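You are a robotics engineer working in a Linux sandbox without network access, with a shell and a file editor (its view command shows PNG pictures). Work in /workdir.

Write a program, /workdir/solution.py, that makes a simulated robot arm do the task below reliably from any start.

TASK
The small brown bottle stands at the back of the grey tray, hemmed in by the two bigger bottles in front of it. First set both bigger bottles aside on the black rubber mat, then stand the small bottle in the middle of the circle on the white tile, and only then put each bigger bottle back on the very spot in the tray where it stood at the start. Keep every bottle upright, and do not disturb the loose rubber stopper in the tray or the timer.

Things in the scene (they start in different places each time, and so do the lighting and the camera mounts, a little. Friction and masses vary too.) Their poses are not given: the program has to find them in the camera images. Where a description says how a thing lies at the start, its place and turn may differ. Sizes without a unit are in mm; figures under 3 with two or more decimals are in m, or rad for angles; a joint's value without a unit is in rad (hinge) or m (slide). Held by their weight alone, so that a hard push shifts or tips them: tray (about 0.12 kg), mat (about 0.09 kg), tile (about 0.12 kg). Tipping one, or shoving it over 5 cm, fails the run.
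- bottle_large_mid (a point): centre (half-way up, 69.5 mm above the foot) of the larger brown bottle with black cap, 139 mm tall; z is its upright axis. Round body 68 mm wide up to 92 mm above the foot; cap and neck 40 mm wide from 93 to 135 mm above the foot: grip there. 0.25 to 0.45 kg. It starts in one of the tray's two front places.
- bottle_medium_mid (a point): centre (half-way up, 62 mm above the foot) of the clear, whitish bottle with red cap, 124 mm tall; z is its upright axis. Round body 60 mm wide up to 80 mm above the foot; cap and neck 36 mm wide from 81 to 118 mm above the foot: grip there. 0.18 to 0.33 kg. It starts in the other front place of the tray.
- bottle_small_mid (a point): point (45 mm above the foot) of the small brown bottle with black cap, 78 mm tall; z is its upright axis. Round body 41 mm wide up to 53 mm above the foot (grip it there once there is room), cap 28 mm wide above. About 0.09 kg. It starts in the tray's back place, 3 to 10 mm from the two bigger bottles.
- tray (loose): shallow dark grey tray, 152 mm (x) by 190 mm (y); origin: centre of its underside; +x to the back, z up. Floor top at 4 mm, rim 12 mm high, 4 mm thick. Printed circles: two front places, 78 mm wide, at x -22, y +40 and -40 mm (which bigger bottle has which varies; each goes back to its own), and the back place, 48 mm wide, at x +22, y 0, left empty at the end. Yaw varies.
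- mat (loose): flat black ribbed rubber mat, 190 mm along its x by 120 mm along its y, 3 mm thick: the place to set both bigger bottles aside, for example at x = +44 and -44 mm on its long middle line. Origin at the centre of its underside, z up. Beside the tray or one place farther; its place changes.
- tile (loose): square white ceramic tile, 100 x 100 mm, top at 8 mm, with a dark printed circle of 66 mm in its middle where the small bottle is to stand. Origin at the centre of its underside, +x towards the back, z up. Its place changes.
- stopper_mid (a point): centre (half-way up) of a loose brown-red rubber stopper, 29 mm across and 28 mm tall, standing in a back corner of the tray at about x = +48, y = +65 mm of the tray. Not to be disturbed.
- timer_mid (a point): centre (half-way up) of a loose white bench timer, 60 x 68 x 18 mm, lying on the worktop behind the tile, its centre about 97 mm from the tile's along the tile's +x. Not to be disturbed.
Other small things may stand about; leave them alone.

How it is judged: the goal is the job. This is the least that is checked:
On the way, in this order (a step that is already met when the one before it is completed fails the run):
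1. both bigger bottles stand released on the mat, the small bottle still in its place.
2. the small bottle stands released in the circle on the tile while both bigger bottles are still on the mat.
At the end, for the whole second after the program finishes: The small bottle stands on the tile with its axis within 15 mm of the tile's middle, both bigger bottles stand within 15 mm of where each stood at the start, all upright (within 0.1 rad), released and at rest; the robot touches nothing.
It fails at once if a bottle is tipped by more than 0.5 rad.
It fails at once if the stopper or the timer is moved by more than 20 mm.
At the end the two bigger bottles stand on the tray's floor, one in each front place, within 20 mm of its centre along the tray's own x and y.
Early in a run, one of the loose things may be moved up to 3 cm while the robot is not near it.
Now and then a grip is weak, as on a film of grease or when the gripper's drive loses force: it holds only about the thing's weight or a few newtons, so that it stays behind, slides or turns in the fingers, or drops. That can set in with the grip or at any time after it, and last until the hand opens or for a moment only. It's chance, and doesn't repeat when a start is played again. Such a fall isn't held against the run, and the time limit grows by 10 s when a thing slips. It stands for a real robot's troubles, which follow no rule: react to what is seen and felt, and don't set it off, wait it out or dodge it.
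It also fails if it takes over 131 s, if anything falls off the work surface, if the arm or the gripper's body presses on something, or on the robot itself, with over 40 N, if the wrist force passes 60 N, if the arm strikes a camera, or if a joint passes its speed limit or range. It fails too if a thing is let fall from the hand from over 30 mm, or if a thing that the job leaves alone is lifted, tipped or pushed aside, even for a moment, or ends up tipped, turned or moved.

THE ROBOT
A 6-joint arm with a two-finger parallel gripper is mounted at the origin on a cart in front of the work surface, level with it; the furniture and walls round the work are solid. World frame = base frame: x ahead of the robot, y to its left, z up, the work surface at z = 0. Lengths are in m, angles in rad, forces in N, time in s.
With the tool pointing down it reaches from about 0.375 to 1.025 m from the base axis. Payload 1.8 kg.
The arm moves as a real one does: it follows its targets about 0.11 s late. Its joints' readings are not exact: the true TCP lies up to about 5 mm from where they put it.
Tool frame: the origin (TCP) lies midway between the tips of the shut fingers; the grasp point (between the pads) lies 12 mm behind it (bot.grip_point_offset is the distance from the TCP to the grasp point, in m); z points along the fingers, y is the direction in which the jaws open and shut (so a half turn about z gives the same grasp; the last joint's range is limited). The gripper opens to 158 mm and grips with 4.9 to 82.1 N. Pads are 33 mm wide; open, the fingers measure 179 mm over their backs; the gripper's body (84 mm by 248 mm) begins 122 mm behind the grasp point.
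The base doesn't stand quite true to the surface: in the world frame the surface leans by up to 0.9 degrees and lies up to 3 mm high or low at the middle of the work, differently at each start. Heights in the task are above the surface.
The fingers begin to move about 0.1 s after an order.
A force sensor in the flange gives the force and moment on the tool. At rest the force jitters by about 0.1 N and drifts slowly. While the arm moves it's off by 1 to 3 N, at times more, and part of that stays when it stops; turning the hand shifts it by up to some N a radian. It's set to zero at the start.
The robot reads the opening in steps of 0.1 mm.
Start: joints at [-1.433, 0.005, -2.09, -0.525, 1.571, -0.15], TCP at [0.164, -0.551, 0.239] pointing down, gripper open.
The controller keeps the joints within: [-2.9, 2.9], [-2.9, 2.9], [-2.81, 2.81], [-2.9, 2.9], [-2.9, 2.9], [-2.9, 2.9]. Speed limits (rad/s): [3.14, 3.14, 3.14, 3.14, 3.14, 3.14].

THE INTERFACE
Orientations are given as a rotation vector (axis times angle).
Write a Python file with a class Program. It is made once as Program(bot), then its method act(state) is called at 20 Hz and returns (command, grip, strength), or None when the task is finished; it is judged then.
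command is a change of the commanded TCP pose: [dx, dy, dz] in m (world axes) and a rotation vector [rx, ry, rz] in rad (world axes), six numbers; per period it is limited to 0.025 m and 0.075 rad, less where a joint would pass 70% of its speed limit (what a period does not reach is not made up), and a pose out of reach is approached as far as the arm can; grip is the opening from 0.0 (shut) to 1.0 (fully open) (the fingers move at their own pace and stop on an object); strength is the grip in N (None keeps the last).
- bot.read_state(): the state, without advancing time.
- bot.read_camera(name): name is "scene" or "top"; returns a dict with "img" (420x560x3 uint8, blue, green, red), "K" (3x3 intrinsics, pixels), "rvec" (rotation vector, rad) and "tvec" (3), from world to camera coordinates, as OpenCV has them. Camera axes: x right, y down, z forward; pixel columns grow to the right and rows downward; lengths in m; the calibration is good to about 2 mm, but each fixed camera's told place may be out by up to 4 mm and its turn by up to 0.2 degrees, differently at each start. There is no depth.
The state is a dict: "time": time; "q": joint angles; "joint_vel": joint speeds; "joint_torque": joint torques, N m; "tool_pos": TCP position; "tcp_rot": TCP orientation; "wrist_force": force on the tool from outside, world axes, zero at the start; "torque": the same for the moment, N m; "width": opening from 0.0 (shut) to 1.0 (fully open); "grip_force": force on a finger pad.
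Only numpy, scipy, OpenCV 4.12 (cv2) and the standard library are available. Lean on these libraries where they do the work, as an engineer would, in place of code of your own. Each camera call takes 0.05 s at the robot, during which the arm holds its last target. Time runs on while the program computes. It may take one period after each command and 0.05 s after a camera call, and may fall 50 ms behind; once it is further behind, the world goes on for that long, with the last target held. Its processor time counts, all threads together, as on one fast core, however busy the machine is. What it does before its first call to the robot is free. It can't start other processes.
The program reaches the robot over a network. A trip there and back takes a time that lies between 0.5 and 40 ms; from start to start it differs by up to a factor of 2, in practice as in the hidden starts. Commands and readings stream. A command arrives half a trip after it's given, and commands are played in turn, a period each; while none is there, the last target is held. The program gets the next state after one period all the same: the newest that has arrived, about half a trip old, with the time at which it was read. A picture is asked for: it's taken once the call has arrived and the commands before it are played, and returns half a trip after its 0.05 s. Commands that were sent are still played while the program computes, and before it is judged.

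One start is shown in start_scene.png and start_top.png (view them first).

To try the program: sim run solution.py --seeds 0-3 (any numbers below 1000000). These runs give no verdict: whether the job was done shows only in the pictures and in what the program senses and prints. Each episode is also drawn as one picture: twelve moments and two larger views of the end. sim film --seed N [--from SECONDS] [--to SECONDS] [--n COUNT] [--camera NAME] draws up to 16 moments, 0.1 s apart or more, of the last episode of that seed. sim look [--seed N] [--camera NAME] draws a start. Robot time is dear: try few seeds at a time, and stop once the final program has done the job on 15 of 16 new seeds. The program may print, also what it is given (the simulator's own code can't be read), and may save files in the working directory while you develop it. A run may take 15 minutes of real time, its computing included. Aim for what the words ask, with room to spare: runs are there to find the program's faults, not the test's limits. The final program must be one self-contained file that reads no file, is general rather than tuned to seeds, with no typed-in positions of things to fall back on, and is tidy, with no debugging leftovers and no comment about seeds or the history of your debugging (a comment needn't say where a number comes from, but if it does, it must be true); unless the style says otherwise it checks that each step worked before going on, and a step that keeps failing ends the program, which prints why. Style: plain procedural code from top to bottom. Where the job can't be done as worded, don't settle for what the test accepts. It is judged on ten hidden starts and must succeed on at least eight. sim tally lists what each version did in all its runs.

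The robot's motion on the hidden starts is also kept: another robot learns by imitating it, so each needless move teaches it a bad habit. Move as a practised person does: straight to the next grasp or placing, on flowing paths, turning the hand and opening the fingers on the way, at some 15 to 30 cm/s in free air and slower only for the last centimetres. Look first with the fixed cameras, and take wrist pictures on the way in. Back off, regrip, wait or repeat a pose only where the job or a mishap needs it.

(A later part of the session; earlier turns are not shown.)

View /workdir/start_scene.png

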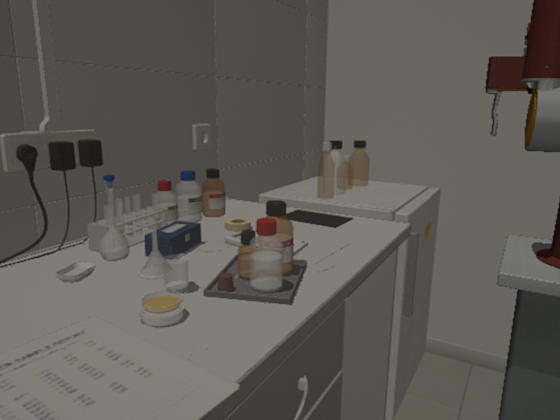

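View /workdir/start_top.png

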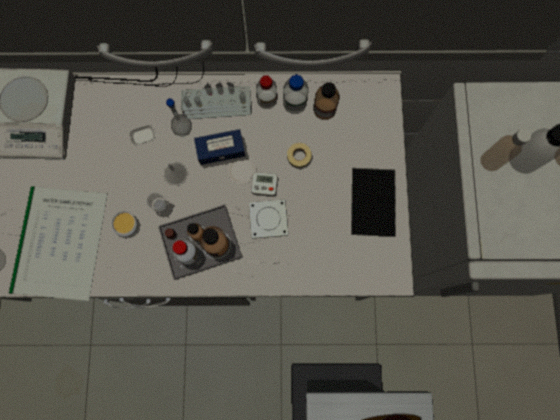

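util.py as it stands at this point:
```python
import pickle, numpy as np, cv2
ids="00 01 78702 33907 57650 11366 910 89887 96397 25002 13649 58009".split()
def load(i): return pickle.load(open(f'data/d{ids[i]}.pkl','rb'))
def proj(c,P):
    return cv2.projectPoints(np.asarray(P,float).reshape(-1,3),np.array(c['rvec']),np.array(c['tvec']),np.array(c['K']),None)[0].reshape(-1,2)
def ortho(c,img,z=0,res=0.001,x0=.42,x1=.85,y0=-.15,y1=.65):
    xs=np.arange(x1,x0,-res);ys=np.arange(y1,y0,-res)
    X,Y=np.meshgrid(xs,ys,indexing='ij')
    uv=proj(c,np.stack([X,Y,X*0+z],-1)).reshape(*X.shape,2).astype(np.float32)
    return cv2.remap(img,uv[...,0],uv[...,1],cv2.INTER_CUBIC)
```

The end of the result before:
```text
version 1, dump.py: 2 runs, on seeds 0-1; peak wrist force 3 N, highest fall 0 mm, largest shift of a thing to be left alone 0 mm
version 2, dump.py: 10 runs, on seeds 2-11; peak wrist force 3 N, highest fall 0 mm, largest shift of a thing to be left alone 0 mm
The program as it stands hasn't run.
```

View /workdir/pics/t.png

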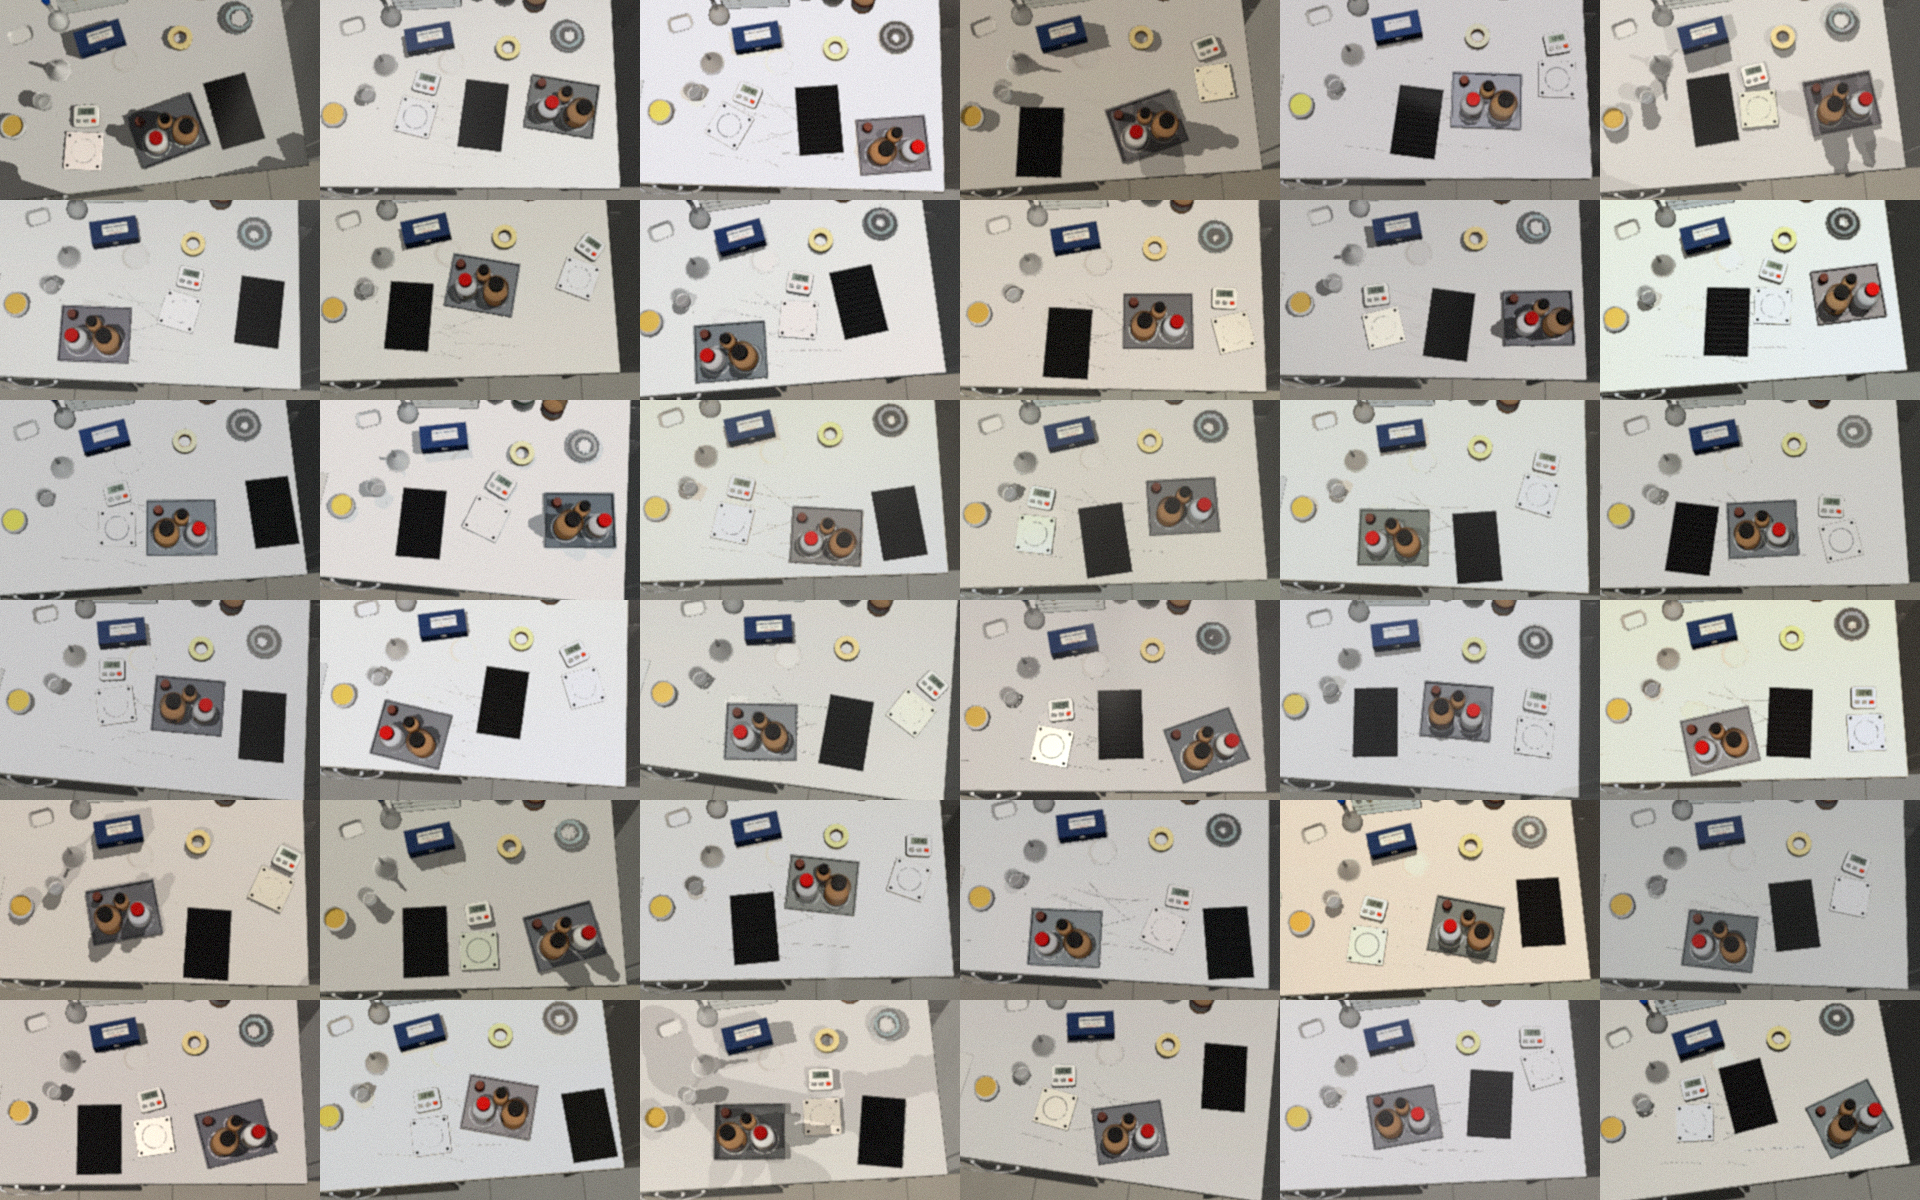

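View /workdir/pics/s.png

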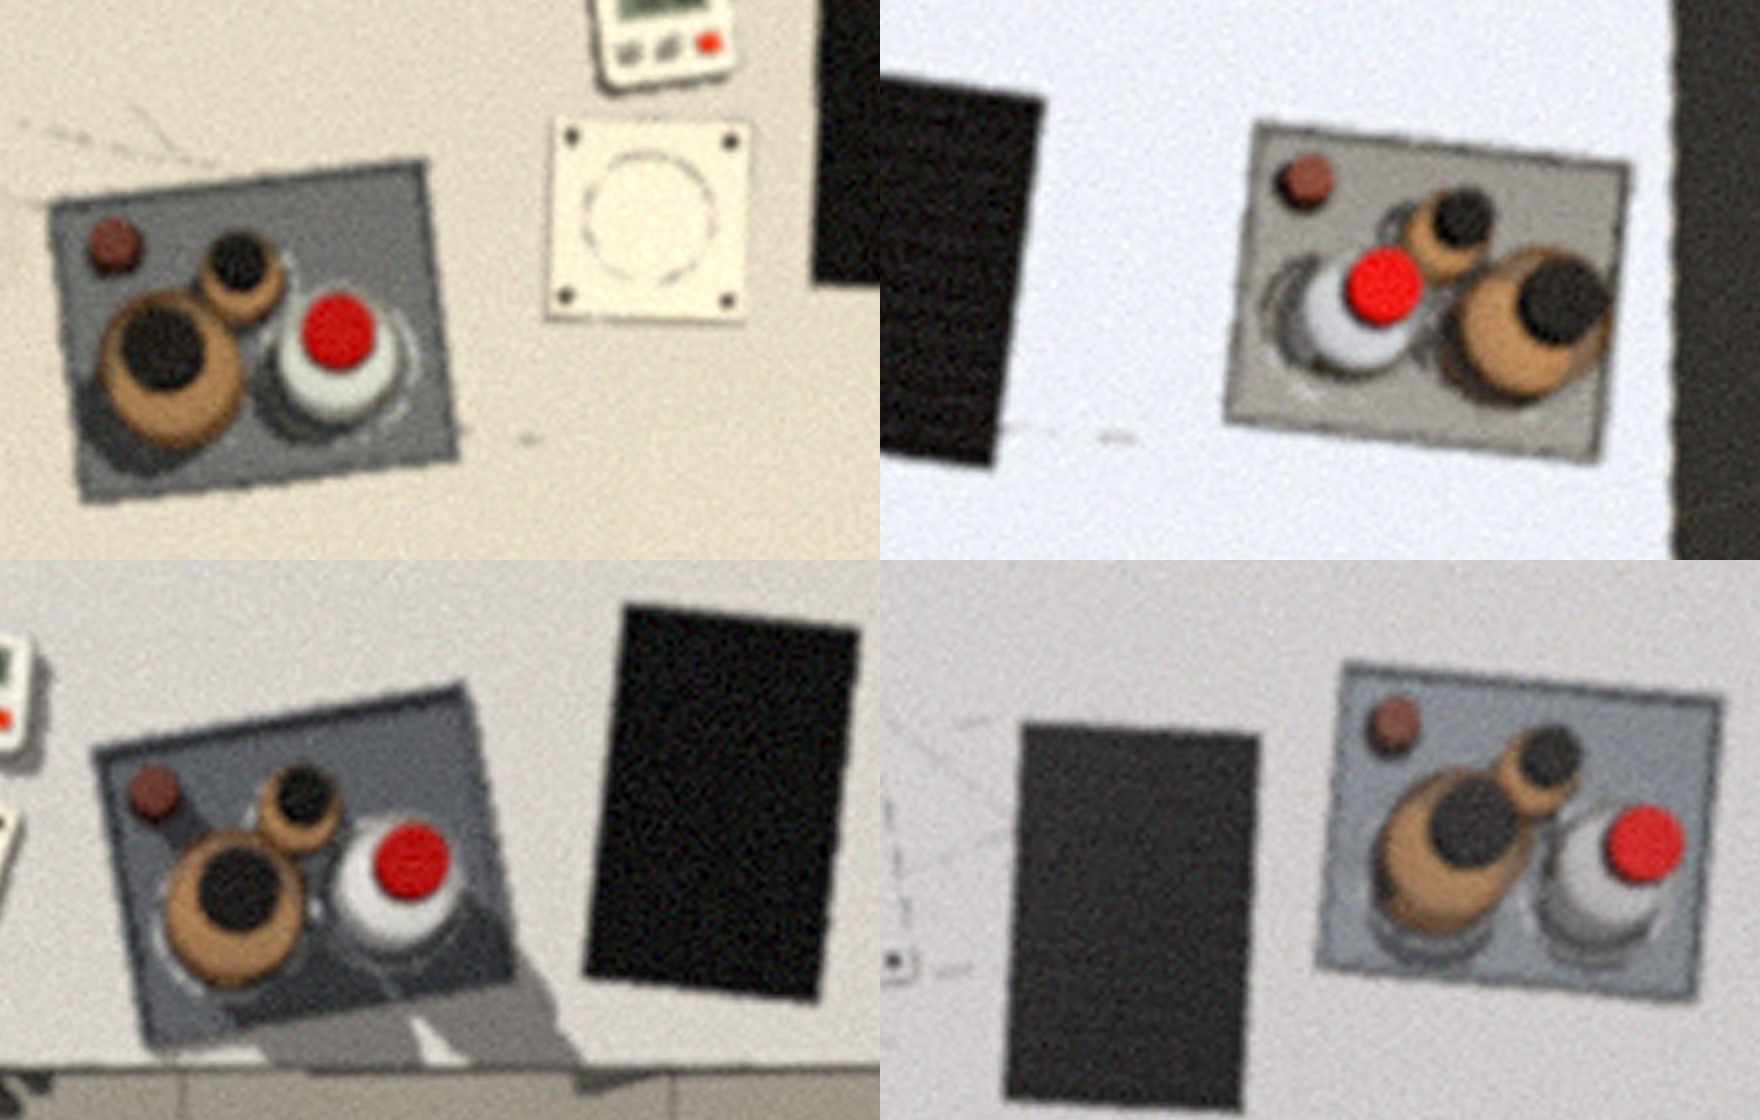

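```bash
cd /workdir; cat > vis.py <<'E'
import numpy as np, cv2
from scipy.spatial.transform import Rotation as Rot

def rot2(a):
    return np.array([[np.cos(a), -np.sin(a)], [np.sin(a), np.cos(a)]])

def view(raw):
    R = cv2.Rodrigues(np.asarray(raw["rvec"], float))[0]
    t = np.asarray(raw["tvec"], float).ravel()
    return {"img": raw["img"], "P": np.asarray(raw["K"]) @ np.c_[R, t], "eye": -R.T @ t}

def plan_view(pic, centre, half, z, step, yaw=0.0):
    n = np.round(np.asarray(half) / step).astype(int)
    A = rot2(yaw) * step
    G = np.zeros((4, 3)); G[:2, :2] = A[:, ::-1]; G[:2, 2] = centre - A @ n; G[2:, 2] = z, 1
    return cv2.warpPerspective(pic["img"], pic["P"] @ G, (2*n[1]+1, 2*n[0]+1),
        flags=cv2.INTER_LINEAR | cv2.WARP_INVERSE_MAP, borderMode=cv2.BORDER_REPLICATE).astype(np.float32)

def peak(score):
    i, j = np.unravel_index(np.argmax(score), score.shape)
    at = np.array([i, j], float)
    for k, (line, m) in enumerate(((score[:, j], i), (score[i], j))):
        if 0 < m < len(line) - 1:
            a, b, c = line[m-1:m+2]
            at[k] += 0.5 * (a - c) / min(a - 2*b + c, -1e-9)
    return at - (np.array(score.shape) - 1) / 2, float(score[i, j])

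def log_grey(im): return np.log(im.mean(2) + 10)

def rect_score(im, step, size):
    g = cv2.GaussianBlur(log_grey(im), (0, 0), 0.002 / step)
    h = np.asarray(size) / 2 / step
    total = []
    for axis in (0, 1):
        d = cv2.Sobel(g, cv2.CV_32F, axis, 1 - axis, scale=0.001 / step)
        n = int(1.8 * h[1 - axis]) | 1
        for sign in (1, -1):
            e = np.tanh(sign * d / 0.5)
            e = cv2.blur(e, (1, n) if axis else (n, 1))
            total.append(shifted(e, sign * h[axis] * np.eye(2)[axis]))
    return 0.5 * np.mean(total, 0) + 0.5 * np.min(total, 0)

def shifted(a, by):
    return cv2.warpAffine(a, np.array([[1, 0, by[1]], [0, 1, by[0]]], float), a.shape[::-1], flags=cv2.INTER_LINEAR | cv2.WARP_INVERSE_MAP)

def tile_score(im, step, size):
    g = cv2.GaussianBlur(log_grey(im), (0, 0), 0.002 / step)
    r = 0.007 / step
    ring = [shifted(g, r * np.array([np.cos(a), np.sin(a)])) for a in np.arange(8) * np.pi / 4]
    spot = np.tanh((0.5*np.min(ring, 0)+0.5*np.mean(ring,0) - g) / 0.4)
    d = [shifted(spot, np.array([a, b]) * 0.04 / step) for a in (1, -1) for b in (1, -1)]
    return 0.5 * np.mean(d, 0) + 0.5 * np.min(d, 0)

FLATS = {"tray": (rect_score, (0.152, 0.190), 0.009), "mat": (rect_score, (0.190, 0.120), 0.003), "tile": (tile_score, (0.1, 0.1), 0.008)}

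def search(pic, name, centre, reach, yaws, step):
    fn, size, z = FLATS[name]
    found = []
    for yaw in yaws:
        span = np.abs(rot2(yaw)) @ reach
        pad = np.round((np.asarray(size) / 2 + 0.012) / step).astype(int)
        s = fn(plan_view(pic, centre, span + pad * step, z, step, yaw), step, size)
        at, v = peak(s[pad[0]:-pad[0], pad[1]:-pad[1]])
        found.append((v, centre + rot2(yaw) @ at * step, yaw))
    return max(found, key=lambda f: f[0])

def find_flat(pic, name):
    v, c, yaw = search(pic, name, np.array([.58,.2]), np.array([.17,.33]), np.arange(-0.78, .79, 0.06), 0.003)
    return search(pic, name, c, np.array([.008,.008]), yaw + np.arange(-3, 4) * .015, 0.0015)

CAPS = {"large": (0.139, 0.021, 0.020), "medium": (0.124, 0.019, 0.018), "small": (0.078, 0.0145, 0.014)}
def find_cap(pic, name, near, floor, reach):
    top, r, h = CAPS[name]
    step = 0.001
    z = floor + top - h / 2
    n = int((r + 0.010) / step)
    im = plan_view(pic, near, [reach + n * step] * 2, z, step)
    if name == "medium":
        f = (im[..., 2] - im[..., 1]) / (im[..., 2] + im[..., 1] + 20)*1.5
    else:
        f = -np.log(im[..., 2] + 10)
    lean = (near - pic["eye"][:2]) / (pic["eye"][2] - z) * h / 2
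    p = np.mgrid[-n:n+1, -n:n+1].transpose(1, 2, 0) * step
    along = np.clip(p @ lean / (lean @ lean), -1, 1)
    d = np.linalg.norm(p - along[..., None] * lean, axis=2) - r
    k = -d * np.exp(-0.5 * (d / 0.0025) ** 2)
    k = np.where(k > 0, k / k[k > 0].sum(), -k / k[k < 0].sum()).astype(np.float32)
    at, v = peak(cv2.matchTemplate(f, k, cv2.TM_CCORR))
    return v, near + at * step
E
cat > tv.py <<'E'
from util import *
from vis import *
import time,sys
cv2.setNumThreads(1)
raws=[load(i)['top'][0] for i in range(12)]
for s in range(20,56):
    r=dict(raws[0]);r['img']=cv2.imread(f'looks/t{s}.png');raws.append(r)
T=[]
for i,raw in enumerate(raws):
    pic=view(raw);t=time.time()
    F={n:find_flat(pic,n) for n in FLATS}
    t=time.time()-t
    _,c,yaw=F['tray'];R=rot2(yaw)
    fr=[c+R@[-.022,s*.04] for s in(1,-1)]
    m=[find_cap(pic,'medium',p,.004,.02) for p in fr];k=int(m[1][0]>m[0][0])
    B={'medium':m[k],'large':find_cap(pic,'large',fr[1-k],.004,.02),'small':find_cap(pic,'small',c+R@[.022,0],.004,.02)}
    print(i,'%.2f'%t,*['%s %.2f %s %.2f|'%(n,v[0],np.round(v[1],3),v[2]) for n,v in F.items()],*['%.2f %s'%(v[0],np.round(R.T@(v[1]-c)*1000,1)) for v in B.values()])
    im=cv2.resize(raw['img'],None,fx=2,fy=2,interpolation=cv2.INTER_CUBIC)
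    for n,(v,c,yaw) in F.items():
        P=[[*(c+rot2(yaw)@(np.array(s)*FLATS[n][1]/2)),FLATS[n][2]] for s in((1,1),(1,-1),(-1,-1),(-1,1))]
        cv2.polylines(im,[np.round(proj(raw,P)*2+.5).astype(np.int32)],True,(0,255,0))
    for n,(v,c) in B.items():
        cv2.circle(im,tuple(np.round(proj(raw,[*c,CAPS[n][0]])[0]*2+.5).astype(int).tolist()),2,(0,255,255),-1)
    T.append(cv2.resize(im[280:620,260:860],None,fx=.55,fy=.55,interpolation=cv2.INTER_AREA))
cv2.imwrite('pics/t.png',np.vstack([np.hstack(T[i:i+6]) for i in range(0,48,6)]))
E
python3 tv.py
```

View /workdir/pics/t.png

```text
0 1.02 tray 0.90 [0.523 0.293] 0.12| mat 0.98 [ 0.639 -0.046] -0.03| tile 0.69 [0.58  0.097] -0.03| 0.47 [-16.4 -41.2] 0.56 [-16.7  40. ] 0.74 [26.3  1.2]
1 0.99 tray 0.90 [0.553 0.001] 0.23| mat 0.99 [0.55  0.385] 0.06| tile 0.70 [0.529 0.215] -0.22| 0.44 [-20.   37.2] 0.66 [-20.3 -43.3] 0.74 [24.3 -3.9]
2 0.97 tray 0.85 [0.635 0.175] 0.11| mat 0.99 [0.592 0.362] -0.13| tile 0.68 [ 0.602 -0.022] 0.20| 0.45 [-18.3  40.4] 0.59 [-17.9 -40.8] 0.72 [26.2  1.1]
3 1.34 tray 0.79 [0.536 0.402] -0.21| mat 0.99 [ 0.596 -0.039] -0.10| tile 0.74 [0.589 0.113] 0.15| 0.44 [-20.8 -36.6] 0.66 [-22.   43.2] 0.78 [23.8  3. ]
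4 1.39 tray 0.85 [0.57  0.135] 0.02| mat 0.99 [0.562 0.392] -0.10| tile 0.76 [ 0.542 -0.066] -0.01| 0.53 [-17.3  39.7] 0.66 [-17.6 -41. ] 0.77 [26.5 -0.8]
5 1.14 tray 0.84 [ 0.542 -0.002] -0.10| mat 0.99 [0.556 0.26 ] -0.13| tile 0.72 [0.518 0.476] -0.01| 0.51 [-17.8  35. ] 0.69 [-18.7 -44.9] 0.80 [25.1 -3.7]
6 1.03 tray 0.75 [0.552 0.002] -0.09| mat 0.98 [0.511 0.194] -0.04| tile 0.66 [0.521 0.36 ] 0.18| 0.41 [-18.  -42.8] 0.48 [-18.1  38.2] 0.58 [26.4 -2.3]
7 1.02 tray 0.91 [0.584 0.097] 0.21| mat 1.00 [0.508 0.457] 0.09| tile 0.76 [0.553 0.274] 0.27| 0.51 [-20.  -44.4] 0.62 [-21.  37.] 0.74 [24.5 -3. ]
8 0.96 tray 0.76 [0.601 0.195] 0.23| mat 0.99 [ 0.515 -0.013] -0.04| tile 0.71 [0.57  0.436] -0.24| 0.52 [-17.7  38.7] 0.64 [-17.9 -42.2] 0.79 [26.1 -1.4]
9 1.00 tray 0.83 [0.537 0.026] 0.09| mat 0.99 [0.541 0.373] 0.12| tile 0.69 [0.592 0.221] 0.20| 0.50 [-16.9  36.9] 0.72 [-17.6 -43.3] 0.82 [26.2 -2.8]
10 0.95 tray 0.83 [0.531 0.043] 0.23| mat 0.98 [0.531 0.417] 0.11| tile 0.67 [0.578 0.243] 0.11| 0.39 [-19.8  35.8] 0.63 [-19.6 -45. ] 0.59 [24.2 -3.7]
11 0.94 tray 0.86 [0.487 0.167] 0.20| mat 0.99 [ 0.518 -0.04 ] -0.10| tile 0.68 [0.483 0.372] -0.34| 0.46 [-19.3 -38.5] 0.51 [-18.5  40.9] 0.68 [24.9 -0.1]
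12 1.02 tray 0.75 [0.512 0.236] 0.30| mat 0.93 [0.561 0.058] 0.24| tile 0.63 [0.46  0.457] -0.06| 0.41 [-21.8  34.9] 0.47 [-17.4 -42.8] 0.64 [24.8 -0.8]
13 1.12 tray 0.87 [0.571 0.037] -0.19| mat 0.83 [0.552 0.246] -0.13| tile 0.54 [0.55  0.427] -0.27| 0.39 [-13.1  36.8] 0.49 [-14.1 -41.9] 0.64 [28.5 -0.3]
14 1.07 tray 0.80 [0.467 0.011] 0.06| mat 0.84 [0.539 0.205] 0.06| tile 0.65 [0.527 0.443] -0.52| 0.47 [-17.  -43.2] 0.54 [-15.8  36.5] 0.73 [25.4 -2.4]
15 1.43 tray 0.63 [0.52  0.184] 0.30| mat 0.91 [0.485 0.467] -0.03| tile 0.50 [ 0.637 -0.001] 0.14| 0.40 [-15.2  39.9] 0.50 [-14.  -42.5] 0.63 [27.4 -1.7]
16 1.46 tray 0.70 [0.588 0.13 ] -0.06| mat 0.97 [0.536 0.317] -0.15| tile 0.70 [ 0.644 -0.063] -0.06| 0.39 [-19.1  41.6] 0.57 [-16.2 -39. ] 0.79 [26.9  0.3]
17 1.59 tray 0.73 [0.581 0.036] 0.17| mat 0.90 [0.57  0.382] 0.15| tile 0.51 [0.57  0.258] 0.08| 0.34 [-16.1 -42.2] 0.35 [-18.   38.1] 0.49 [26.4  1.1]
18 1.65 tray 0.80 [0.504 0.427] -0.06| mat 0.88 [ 0.557 -0.012] -0.16| tile 0.59 [0.562 0.202] -0.31| 0.39 [-15.2  43.8] 0.48 [-14.8 -36.7] 0.58 [26.2  2.3]
19 1.60 tray 0.74 [0.633 0.248] -0.19| mat 0.84 [0.554 0.444] -0.07| tile 0.35 [0.664 0.248] -0.18| 0.42 [-13.9  39.8] 0.56 [-14.5 -38.4] 0.74 [26.9  0.5]
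20 1.52 tray 0.90 [0.458 0.439] 0.06| mat 0.96 [0.586 0.097] 0.20| tile 0.72 [0.541 0.259] -0.09| 0.49 [-13.2  43.3] 0.65 [-12.5 -36.8] 0.81 [28.4  2.4]
21 1.33 tray 0.81 [0.534 0.154] -0.03| mat 0.93 [0.481 0.394] -0.07| tile 0.72 [ 0.5   -0.046] 0.21| 0.45 [-14.8 -41.5] 0.62 [-14.1  38.9] 0.75 [26.7 -0. ]
22 1.37 tray 0.80 [ 0.539 -0.006] 0.02| mat 0.86 [0.527 0.23 ] -0.15| tile 0.53 [0.52  0.404] 0.23| 0.42 [-13.1  33.9] 0.67 [-15.5 -43.1] 0.75 [26.9 -4.1]
23 1.51 tray 0.90 [0.604 0.018] 0.12| mat 0.87 [0.537 0.343] -0.04| tile 0.50 [0.636 0.007] 0.11| 0.47 [-12.5 -43.2] 0.51 [-12.9  37.7] 0.77 [28.3 -2.9]
24 1.52 tray 0.77 [0.517 0.199] 0.00| mat 0.93 [ 0.556 -0.045] 0.11| tile 0.67 [0.519 0.37 ] -0.01| 0.52 [-15.9 -39.6] 0.56 [-14.1  39.5] 0.74 [26.7 -0.1]
25 1.35 tray 0.84 [ 0.533 -0.01 ] -0.01| mat 0.89 [0.534 0.411] -0.10| tile 0.60 [0.543 0.238] -0.46| 0.47 [-14.4 -41.6] 0.51 [-14.3  38.4] 0.72 [27.2 -2.6]
26 1.42 tray 0.84 [0.494 0.186] -0.07| mat 0.96 [ 0.527 -0.009] 0.14| tile 0.63 [0.534 0.434] -0.22| 0.38 [-18.3  40.9] 0.40 [-17.5 -39.7] 0.49 [25.2  0.2]
27 1.56 tray 0.81 [0.573 0.087] 0.05| mat 0.94 [0.487 0.296] 0.14| tile 0.58 [0.506 0.481] -0.12| 0.34 [-17.9 -38.7] 0.41 [-15.4  40.3] 0.47 [26.2 -1.4]
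28 1.55 tray 0.80 [0.495 0.378] -0.04| mat 0.92 [0.466 0.159] 0.05| tile 0.59 [ 0.602 -0.009] -0.31| 0.42 [-13.5  42.1] 0.50 [-11.6 -37.1] 0.58 [27.9  2.2]
29 1.44 tray 0.83 [0.514 0.249] 0.03| mat 0.93 [0.493 0.435] -0.13| tile 0.72 [0.48  0.042] 0.21| 0.48 [-14.4 -39.5] 0.56 [-14.5  40. ] 0.73 [26.4  0.4]
30 1.61 tray 0.88 [0.576 0.179] -0.10| mat 0.96 [ 0.518 -0.018] -0.10| tile 0.64 [0.58  0.373] 0.12| 0.42 [-12.5 -38.8] 0.47 [-12.7  40.8] 0.55 [28.5  0.8]
31 1.43 tray 0.84 [0.504 0.437] -0.25| mat 0.92 [0.586 0.193] -0.16| tile 0.66 [ 0.622 -0.026] 0.24| 0.47 [-19.1  44.7] 0.58 [-18.3 -34.1] 0.69 [24.4  3.8]
32 1.60 tray 0.81 [0.509 0.358] -0.03| mat 0.96 [0.504 0.132] -0.19| tile 0.67 [ 0.554 -0.043] -0.69| 0.43 [-13.   42.6] 0.52 [-12.5 -37.1] 0.62 [28.5  1.8]
33 1.62 tray 0.83 [0.468 0.029] 0.32| mat 0.86 [0.528 0.254] 0.02| tile 0.67 [0.472 0.435] -0.19| 0.34 [-14.6 -45.2] 0.48 [-14.1  35.3] 0.59 [26.7 -3.4]
34 1.54 tray 0.80 [0.561 0.21 ] -0.10| mat 0.87 [0.537 0.427] 0.00| tile 0.59 [0.489 0.006] -0.15| 0.38 [-12.  -39.1] 0.39 [-11.2  40.4] 0.53 [29.2  0.4]
35 1.40 tray 0.76 [0.485 0.362] 0.21| mat 0.94 [0.531 0.176] -0.06| tile 0.71 [ 0.5   -0.026] 0.02| 0.48 [-16.9  40.1] 0.52 [-14.8 -39.7] 0.80 [25.2  0.3]
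36 1.48 tray 0.82 [0.561 0.352] 0.15| mat 0.96 [0.474 0.13 ] -0.09| tile 0.64 [ 0.618 -0.046] -0.48| 0.44 [-14.2 -41.8] 0.51 [-16.6  38.8] 0.72 [26.4  0.4]
37 1.60 tray 0.77 [0.493 0.033] 0.26| mat 0.95 [0.484 0.401] 0.03| tile 0.66 [0.458 0.26 ] 0.03| 0.43 [-14.3 -40.4] 0.57 [-14.2  37.8] 0.74 [26.2 -2.5]
38 1.62 tray 0.84 [0.632 0.194] -0.13| mat 0.97 [0.52  0.377] 0.08| tile 0.69 [ 0.645 -0.042] -0.36| 0.51 [-14.   40.9] 0.53 [-14.2 -38.7] 0.75 [28.2  1.2]
39 1.57 tray 0.82 [0.493 0.4  ] -0.06| mat 0.99 [ 0.474 -0.03 ] 0.03| tile 0.75 [0.511 0.14 ] -0.45| 0.49 [-15.6  45.5] 0.63 [-14.8 -35.5] 0.81 [26.9  3.4]
40 1.44 tray 0.75 [0.514 0.187] -0.21| mat 0.85 [ 0.556 -0.015] 0.05| tile 0.60 [0.476 0.449] -0.13| 0.46 [-12.2  41. ] 0.52 [-12.2 -38.3] 0.73 [28.3  1.2]
41 1.51 tray 0.82 [0.485 0.361] -0.13| mat 0.90 [0.551 0.164] 0.09| tile 0.56 [0.598 0.01 ] -0.22| 0.39 [-15.3  41.9] 0.44 [-14.2 -36.4] 0.55 [27.3  1.9]
42 1.52 tray 0.86 [0.499 0.057] 0.21| mat 0.92 [0.491 0.416] 0.00| tile 0.56 [0.495 0.271] 0.14| 0.43 [-15.2 -40.3] 0.50 [-16.2  37.9] 0.64 [25. -2.]
43 1.50 tray 0.80 [0.572 0.202] -0.19| mat 0.97 [ 0.52  -0.036] 0.14| tile 0.70 [0.499 0.386] 0.12| 0.51 [-16.1  41.6] 0.60 [-14.2 -39.2] 0.76 [26.9  1.9]
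44 1.49 tray 0.79 [0.51 0.39] -0.01| mat 0.93 [0.505 0.038] -0.10| tile 0.58 [0.547 0.196] 0.03| 0.40 [-15.2 -35.3] 0.47 [-16.   43.5] 0.67 [26.9  2.2]
45 1.53 tray 0.83 [0.506 0.23 ] 0.12| mat 0.88 [ 0.651 -0.03 ] -0.10| tile 0.72 [0.573 0.427] -0.28| 0.45 [-14.1 -42. ] 0.53 [-13.5  38.5] 0.73 [27.2 -0.8]
46 1.42 tray 0.68 [0.548 0.35 ] 0.17| mat 0.75 [0.581 0.119] -0.09| tile 0.51 [ 0.673 -0.026] 0.26| 0.33 [-14.6 -38.7] 0.40 [-14.   39.8] 0.47 [26.8 -0.3]
47 1.70 tray 0.85 [0.539 0.017] 0.44| mat 0.93 [0.607 0.287] 0.26| tile 0.72 [0.535 0.429] 0.03| 0.47 [-14.7 -46.1] 0.62 [-13.8  35.3] 0.80 [26.8 -4. ]
```

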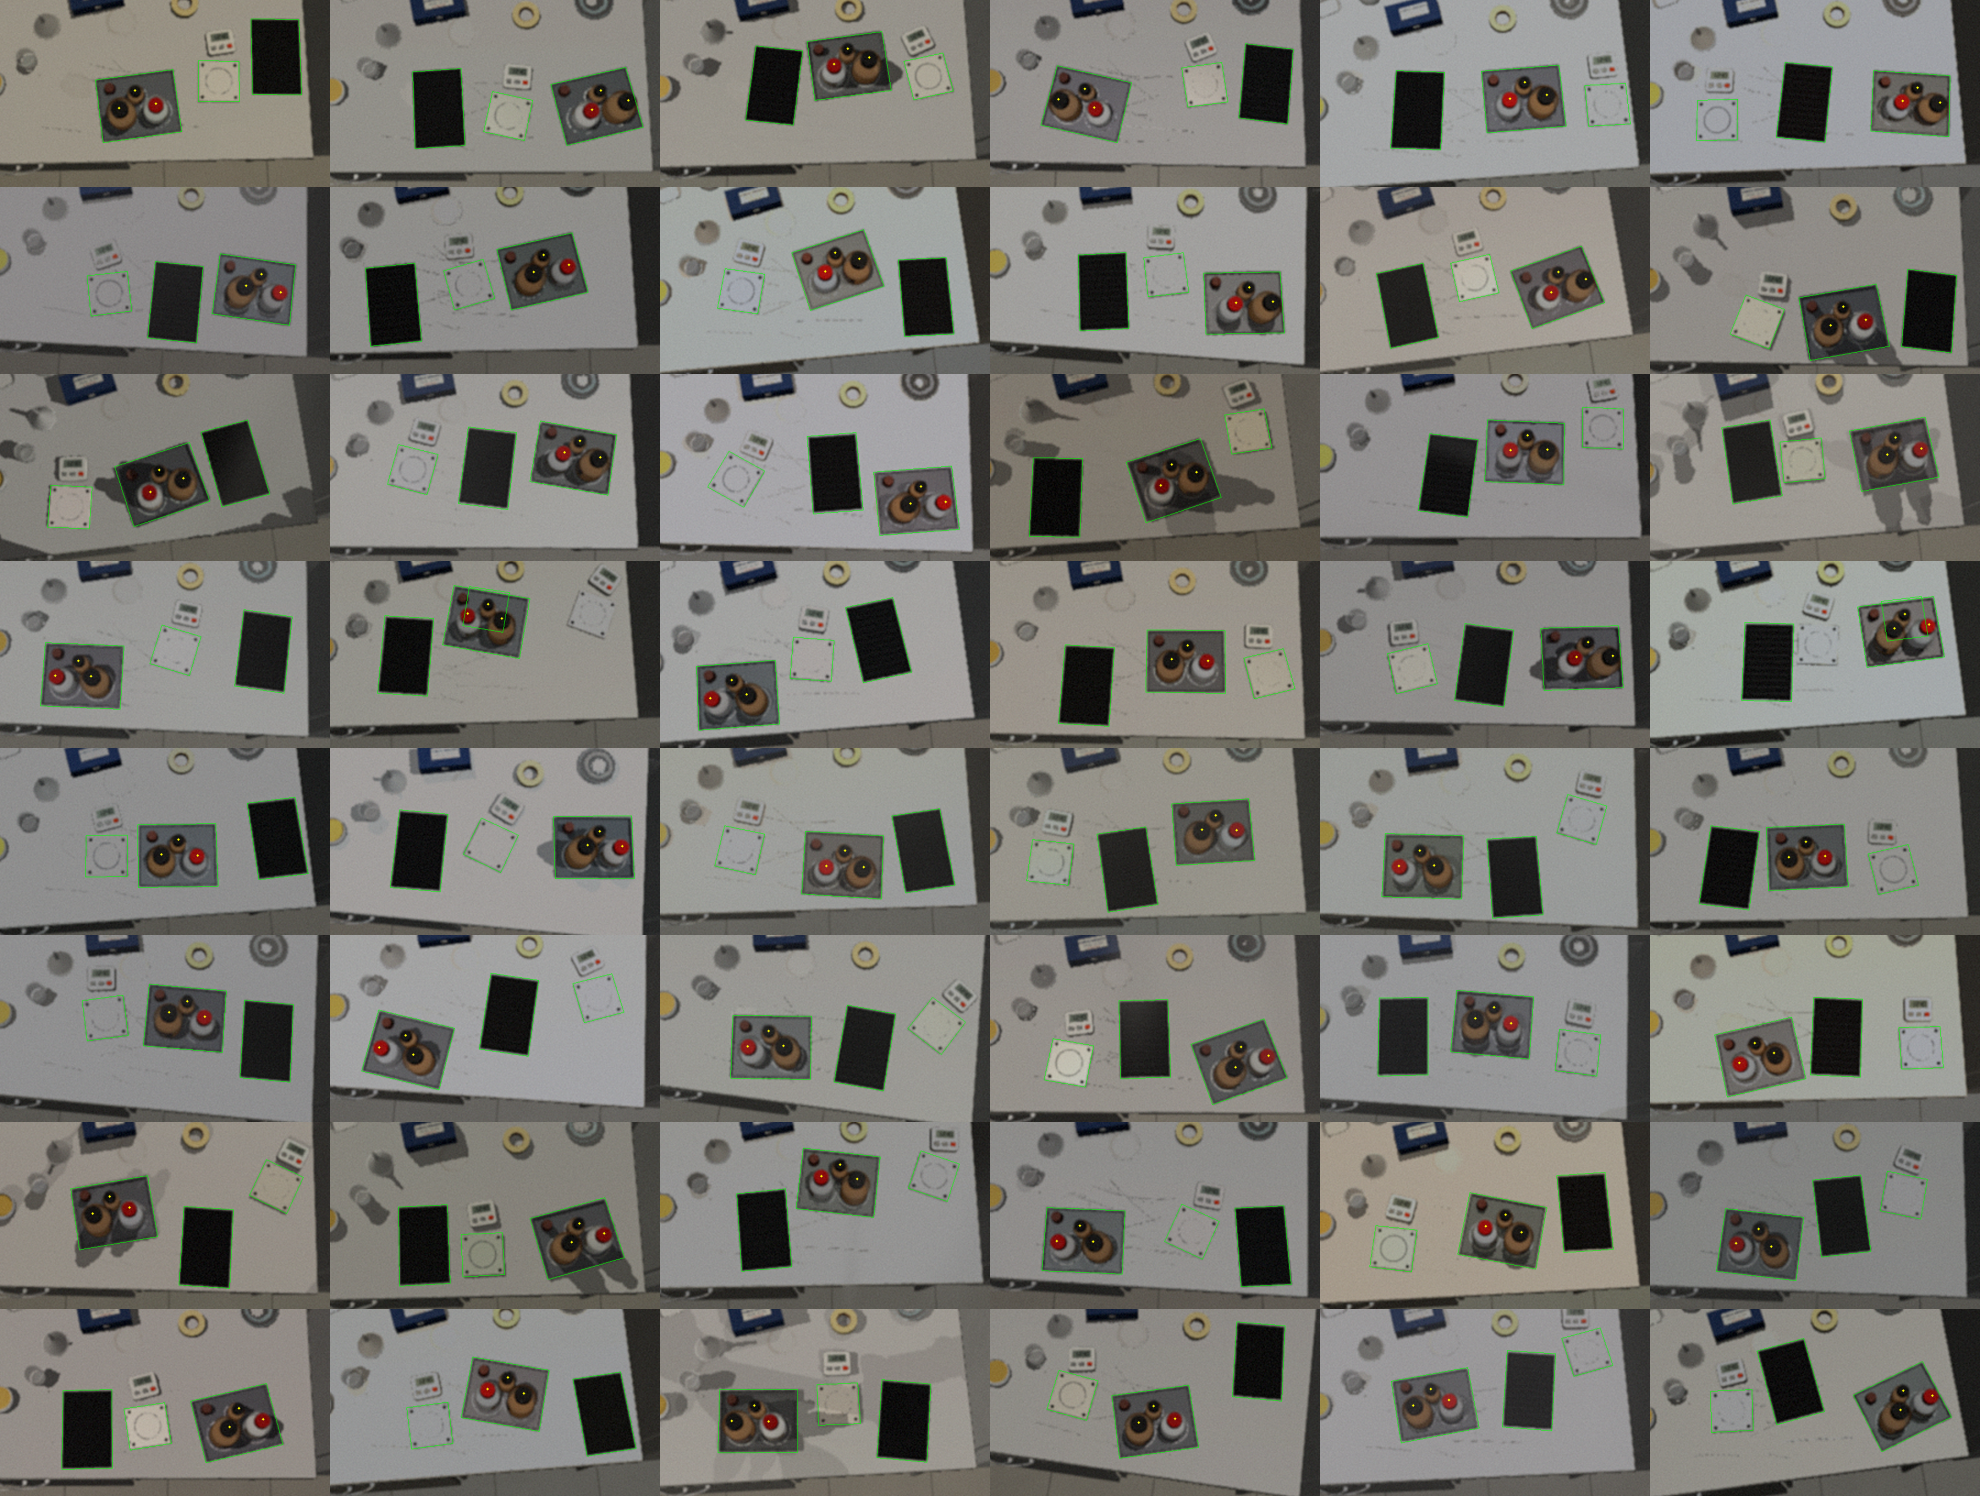

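```bash
cd /workdir; cat > tv2.py <<'E'
from util import *
from vis import *
T=[]
for i in (0,3,2,8,6,10):
    d=load(i);raw=d['top'][0];pic=view(raw)
    _,c,yaw=find_flat(pic,'tray');R=rot2(yaw)
    fr=[c+R@[-.022,s*.04] for s in(1,-1)]
    m=[find_cap(pic,'medium',p,.004,.02) for p in fr];k=int(m[1][0]>m[0][0])
    B={'medium':m[k],'large':find_cap(pic,'large',fr[1-k],.004,.02),'small':find_cap(pic,'small',c+R@[.022,0],.004,.02)}
    for cam,S,W in (('scene',6,55),('top',7.3334,45)):
        r=d[cam][0];u=np.round(proj(r,[*c,.06])[0]).astype(int)
        av=np.mean([x['img'] for x in d[cam]],0)
        im=cv2.convertScaleAbs(cv2.resize(av[u[1]-W:u[1]+W,u[0]-W:u[0]+W],(660,660),interpolation=cv2.INTER_CUBIC),alpha=1.6)
        def dr(P,col=(0,255,0)): cv2.polylines(im,[np.round(((proj(r,P)-u+W+.5)*S-.5)*16).astype(np.int32)],True,col,1,cv2.LINE_AA,4)
        dr([[*(c+R@(np.array(s)*[.076,.095])),.012] for s in((1,1),(1,-1),(-1,-1),(-1,1))])
        a=np.linspace(0,6.283,40)
        for n,(v,p) in B.items():
            top,rr,h=CAPS[n]
            for z,q in((top,rr),(top-h,rr),(0,{'large':.034,'medium':.03,'small':.0205}[n])):
                dr(np.c_[p[0]+q*np.cos(a),p[1]+q*np.sin(a),a*0+z+.004],(255,255,0))
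        T.append(im)
cv2.imwrite('pics/t.png',np.vstack([np.hstack(T[0:6:2]),np.hstack(T[1:6:2])]))
E
python3 tv2.py
cat > exp1.py <<'E'
import numpy as np, cv2, pickle
from scipy.spatial.transform import Rotation as Rot
class Program:
    def __init__(s,bot):
        s.bot=bot;s.log=[];s.pics=[];s.g=s.run()
        st=bot.read_state();s.st=st
        s.p=np.array(st['tool_pos']);s.R=Rot.from_rotvec(st['tcp_rot']);s.grip=1.
    def pic(s):
        s.pics.append((s.st,s.bot.read_camera('top'),s.bot.read_camera('scene')))
    def hold(s,n):
        for _ in range(n): yield s.p,s.R
    def mv(s,q,T,R=None,polar=False):
        p0=s.p.copy();R0=s.R;q=np.array(q);n=int(T*20)
        rv=((R or R0)*R0.inv()).as_rotvec()
        for i in range(1,n+1):
            u=i/n;u=u*u*u*(10-15*u+6*u*u)
            p=p0+(q-p0)*u
            if polar: p[:2]*=((1-u)*np.hypot(*p0[:2])+u*np.hypot(*q[:2]))/np.hypot(*p[:2])
            yield p,Rot.from_rotvec(rv*u)*R0
    def run(s):
        yield from s.hold(20)
        y=np.array([-np.cos(.12),-np.sin(.12),0]);z=np.array([0,0,-1.]);R=Rot.from_matrix(np.c_[np.cross(y,z),y,z])
        b=np.array([.523,.293])+Rot.from_rotvec([0,0,.12]).apply([-.018,-.0412,0])[:2]
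        s.grip=.5
        yield from s.mv([*(b-[0,.15]),.19],3,R,True); s.pic()
        yield from s.mv([*b,.19],1); yield from s.hold(15); s.pic()
        yield from s.mv([*b,.097],1); yield from s.hold(15); s.pic()
        s.grip=0
        yield from s.hold(25); s.pic()
        yield from s.mv([*b,.127],.6); yield from s.hold(10); s.pic()
        yield from s.mv([.52,.1,.127],1)
        yield from s.mv([.595,-.046,.127],1); yield from s.hold(15); s.pic()
        f0=s.st['wrist_force'][2]
        for i in range(50):
            yield s.p-[0,0,.001],s.R
            if s.st['wrist_force'][2]-f0>6:break
        yield from s.hold(10); s.pic()
        s.grip=.5
        yield from s.hold(15)
        yield from s.mv([.595,-.046,.19],.8);yield from s.hold(5); s.pic()
    def act(s,st):
        s.st=st
        try: p,R=next(s.g)
        except StopIteration:
            pickle.dump((s.log,s.pics),open('exp1.pkl','wb'));return None
        c=np.r_[p-s.p,(R*s.R.inv()).as_rotvec()];s.p=p;s.R=R
        s.log.append((st,p,R.as_rotvec(),s.grip))
        return c,s.grip,25.
E
sim run exp1.py --seeds 0
```

View /workdir/pics/t.png

```text
seed 0: ran (20.01 s)
  peaks (forces smoothed over 0.04 s; joint_speed as a share of its limit): {'wrist_N': 3.87, 'joint_speed': 0.32}
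seed 0 drawn, picture: /workdir/pics/film_13_0.png
1 run
```

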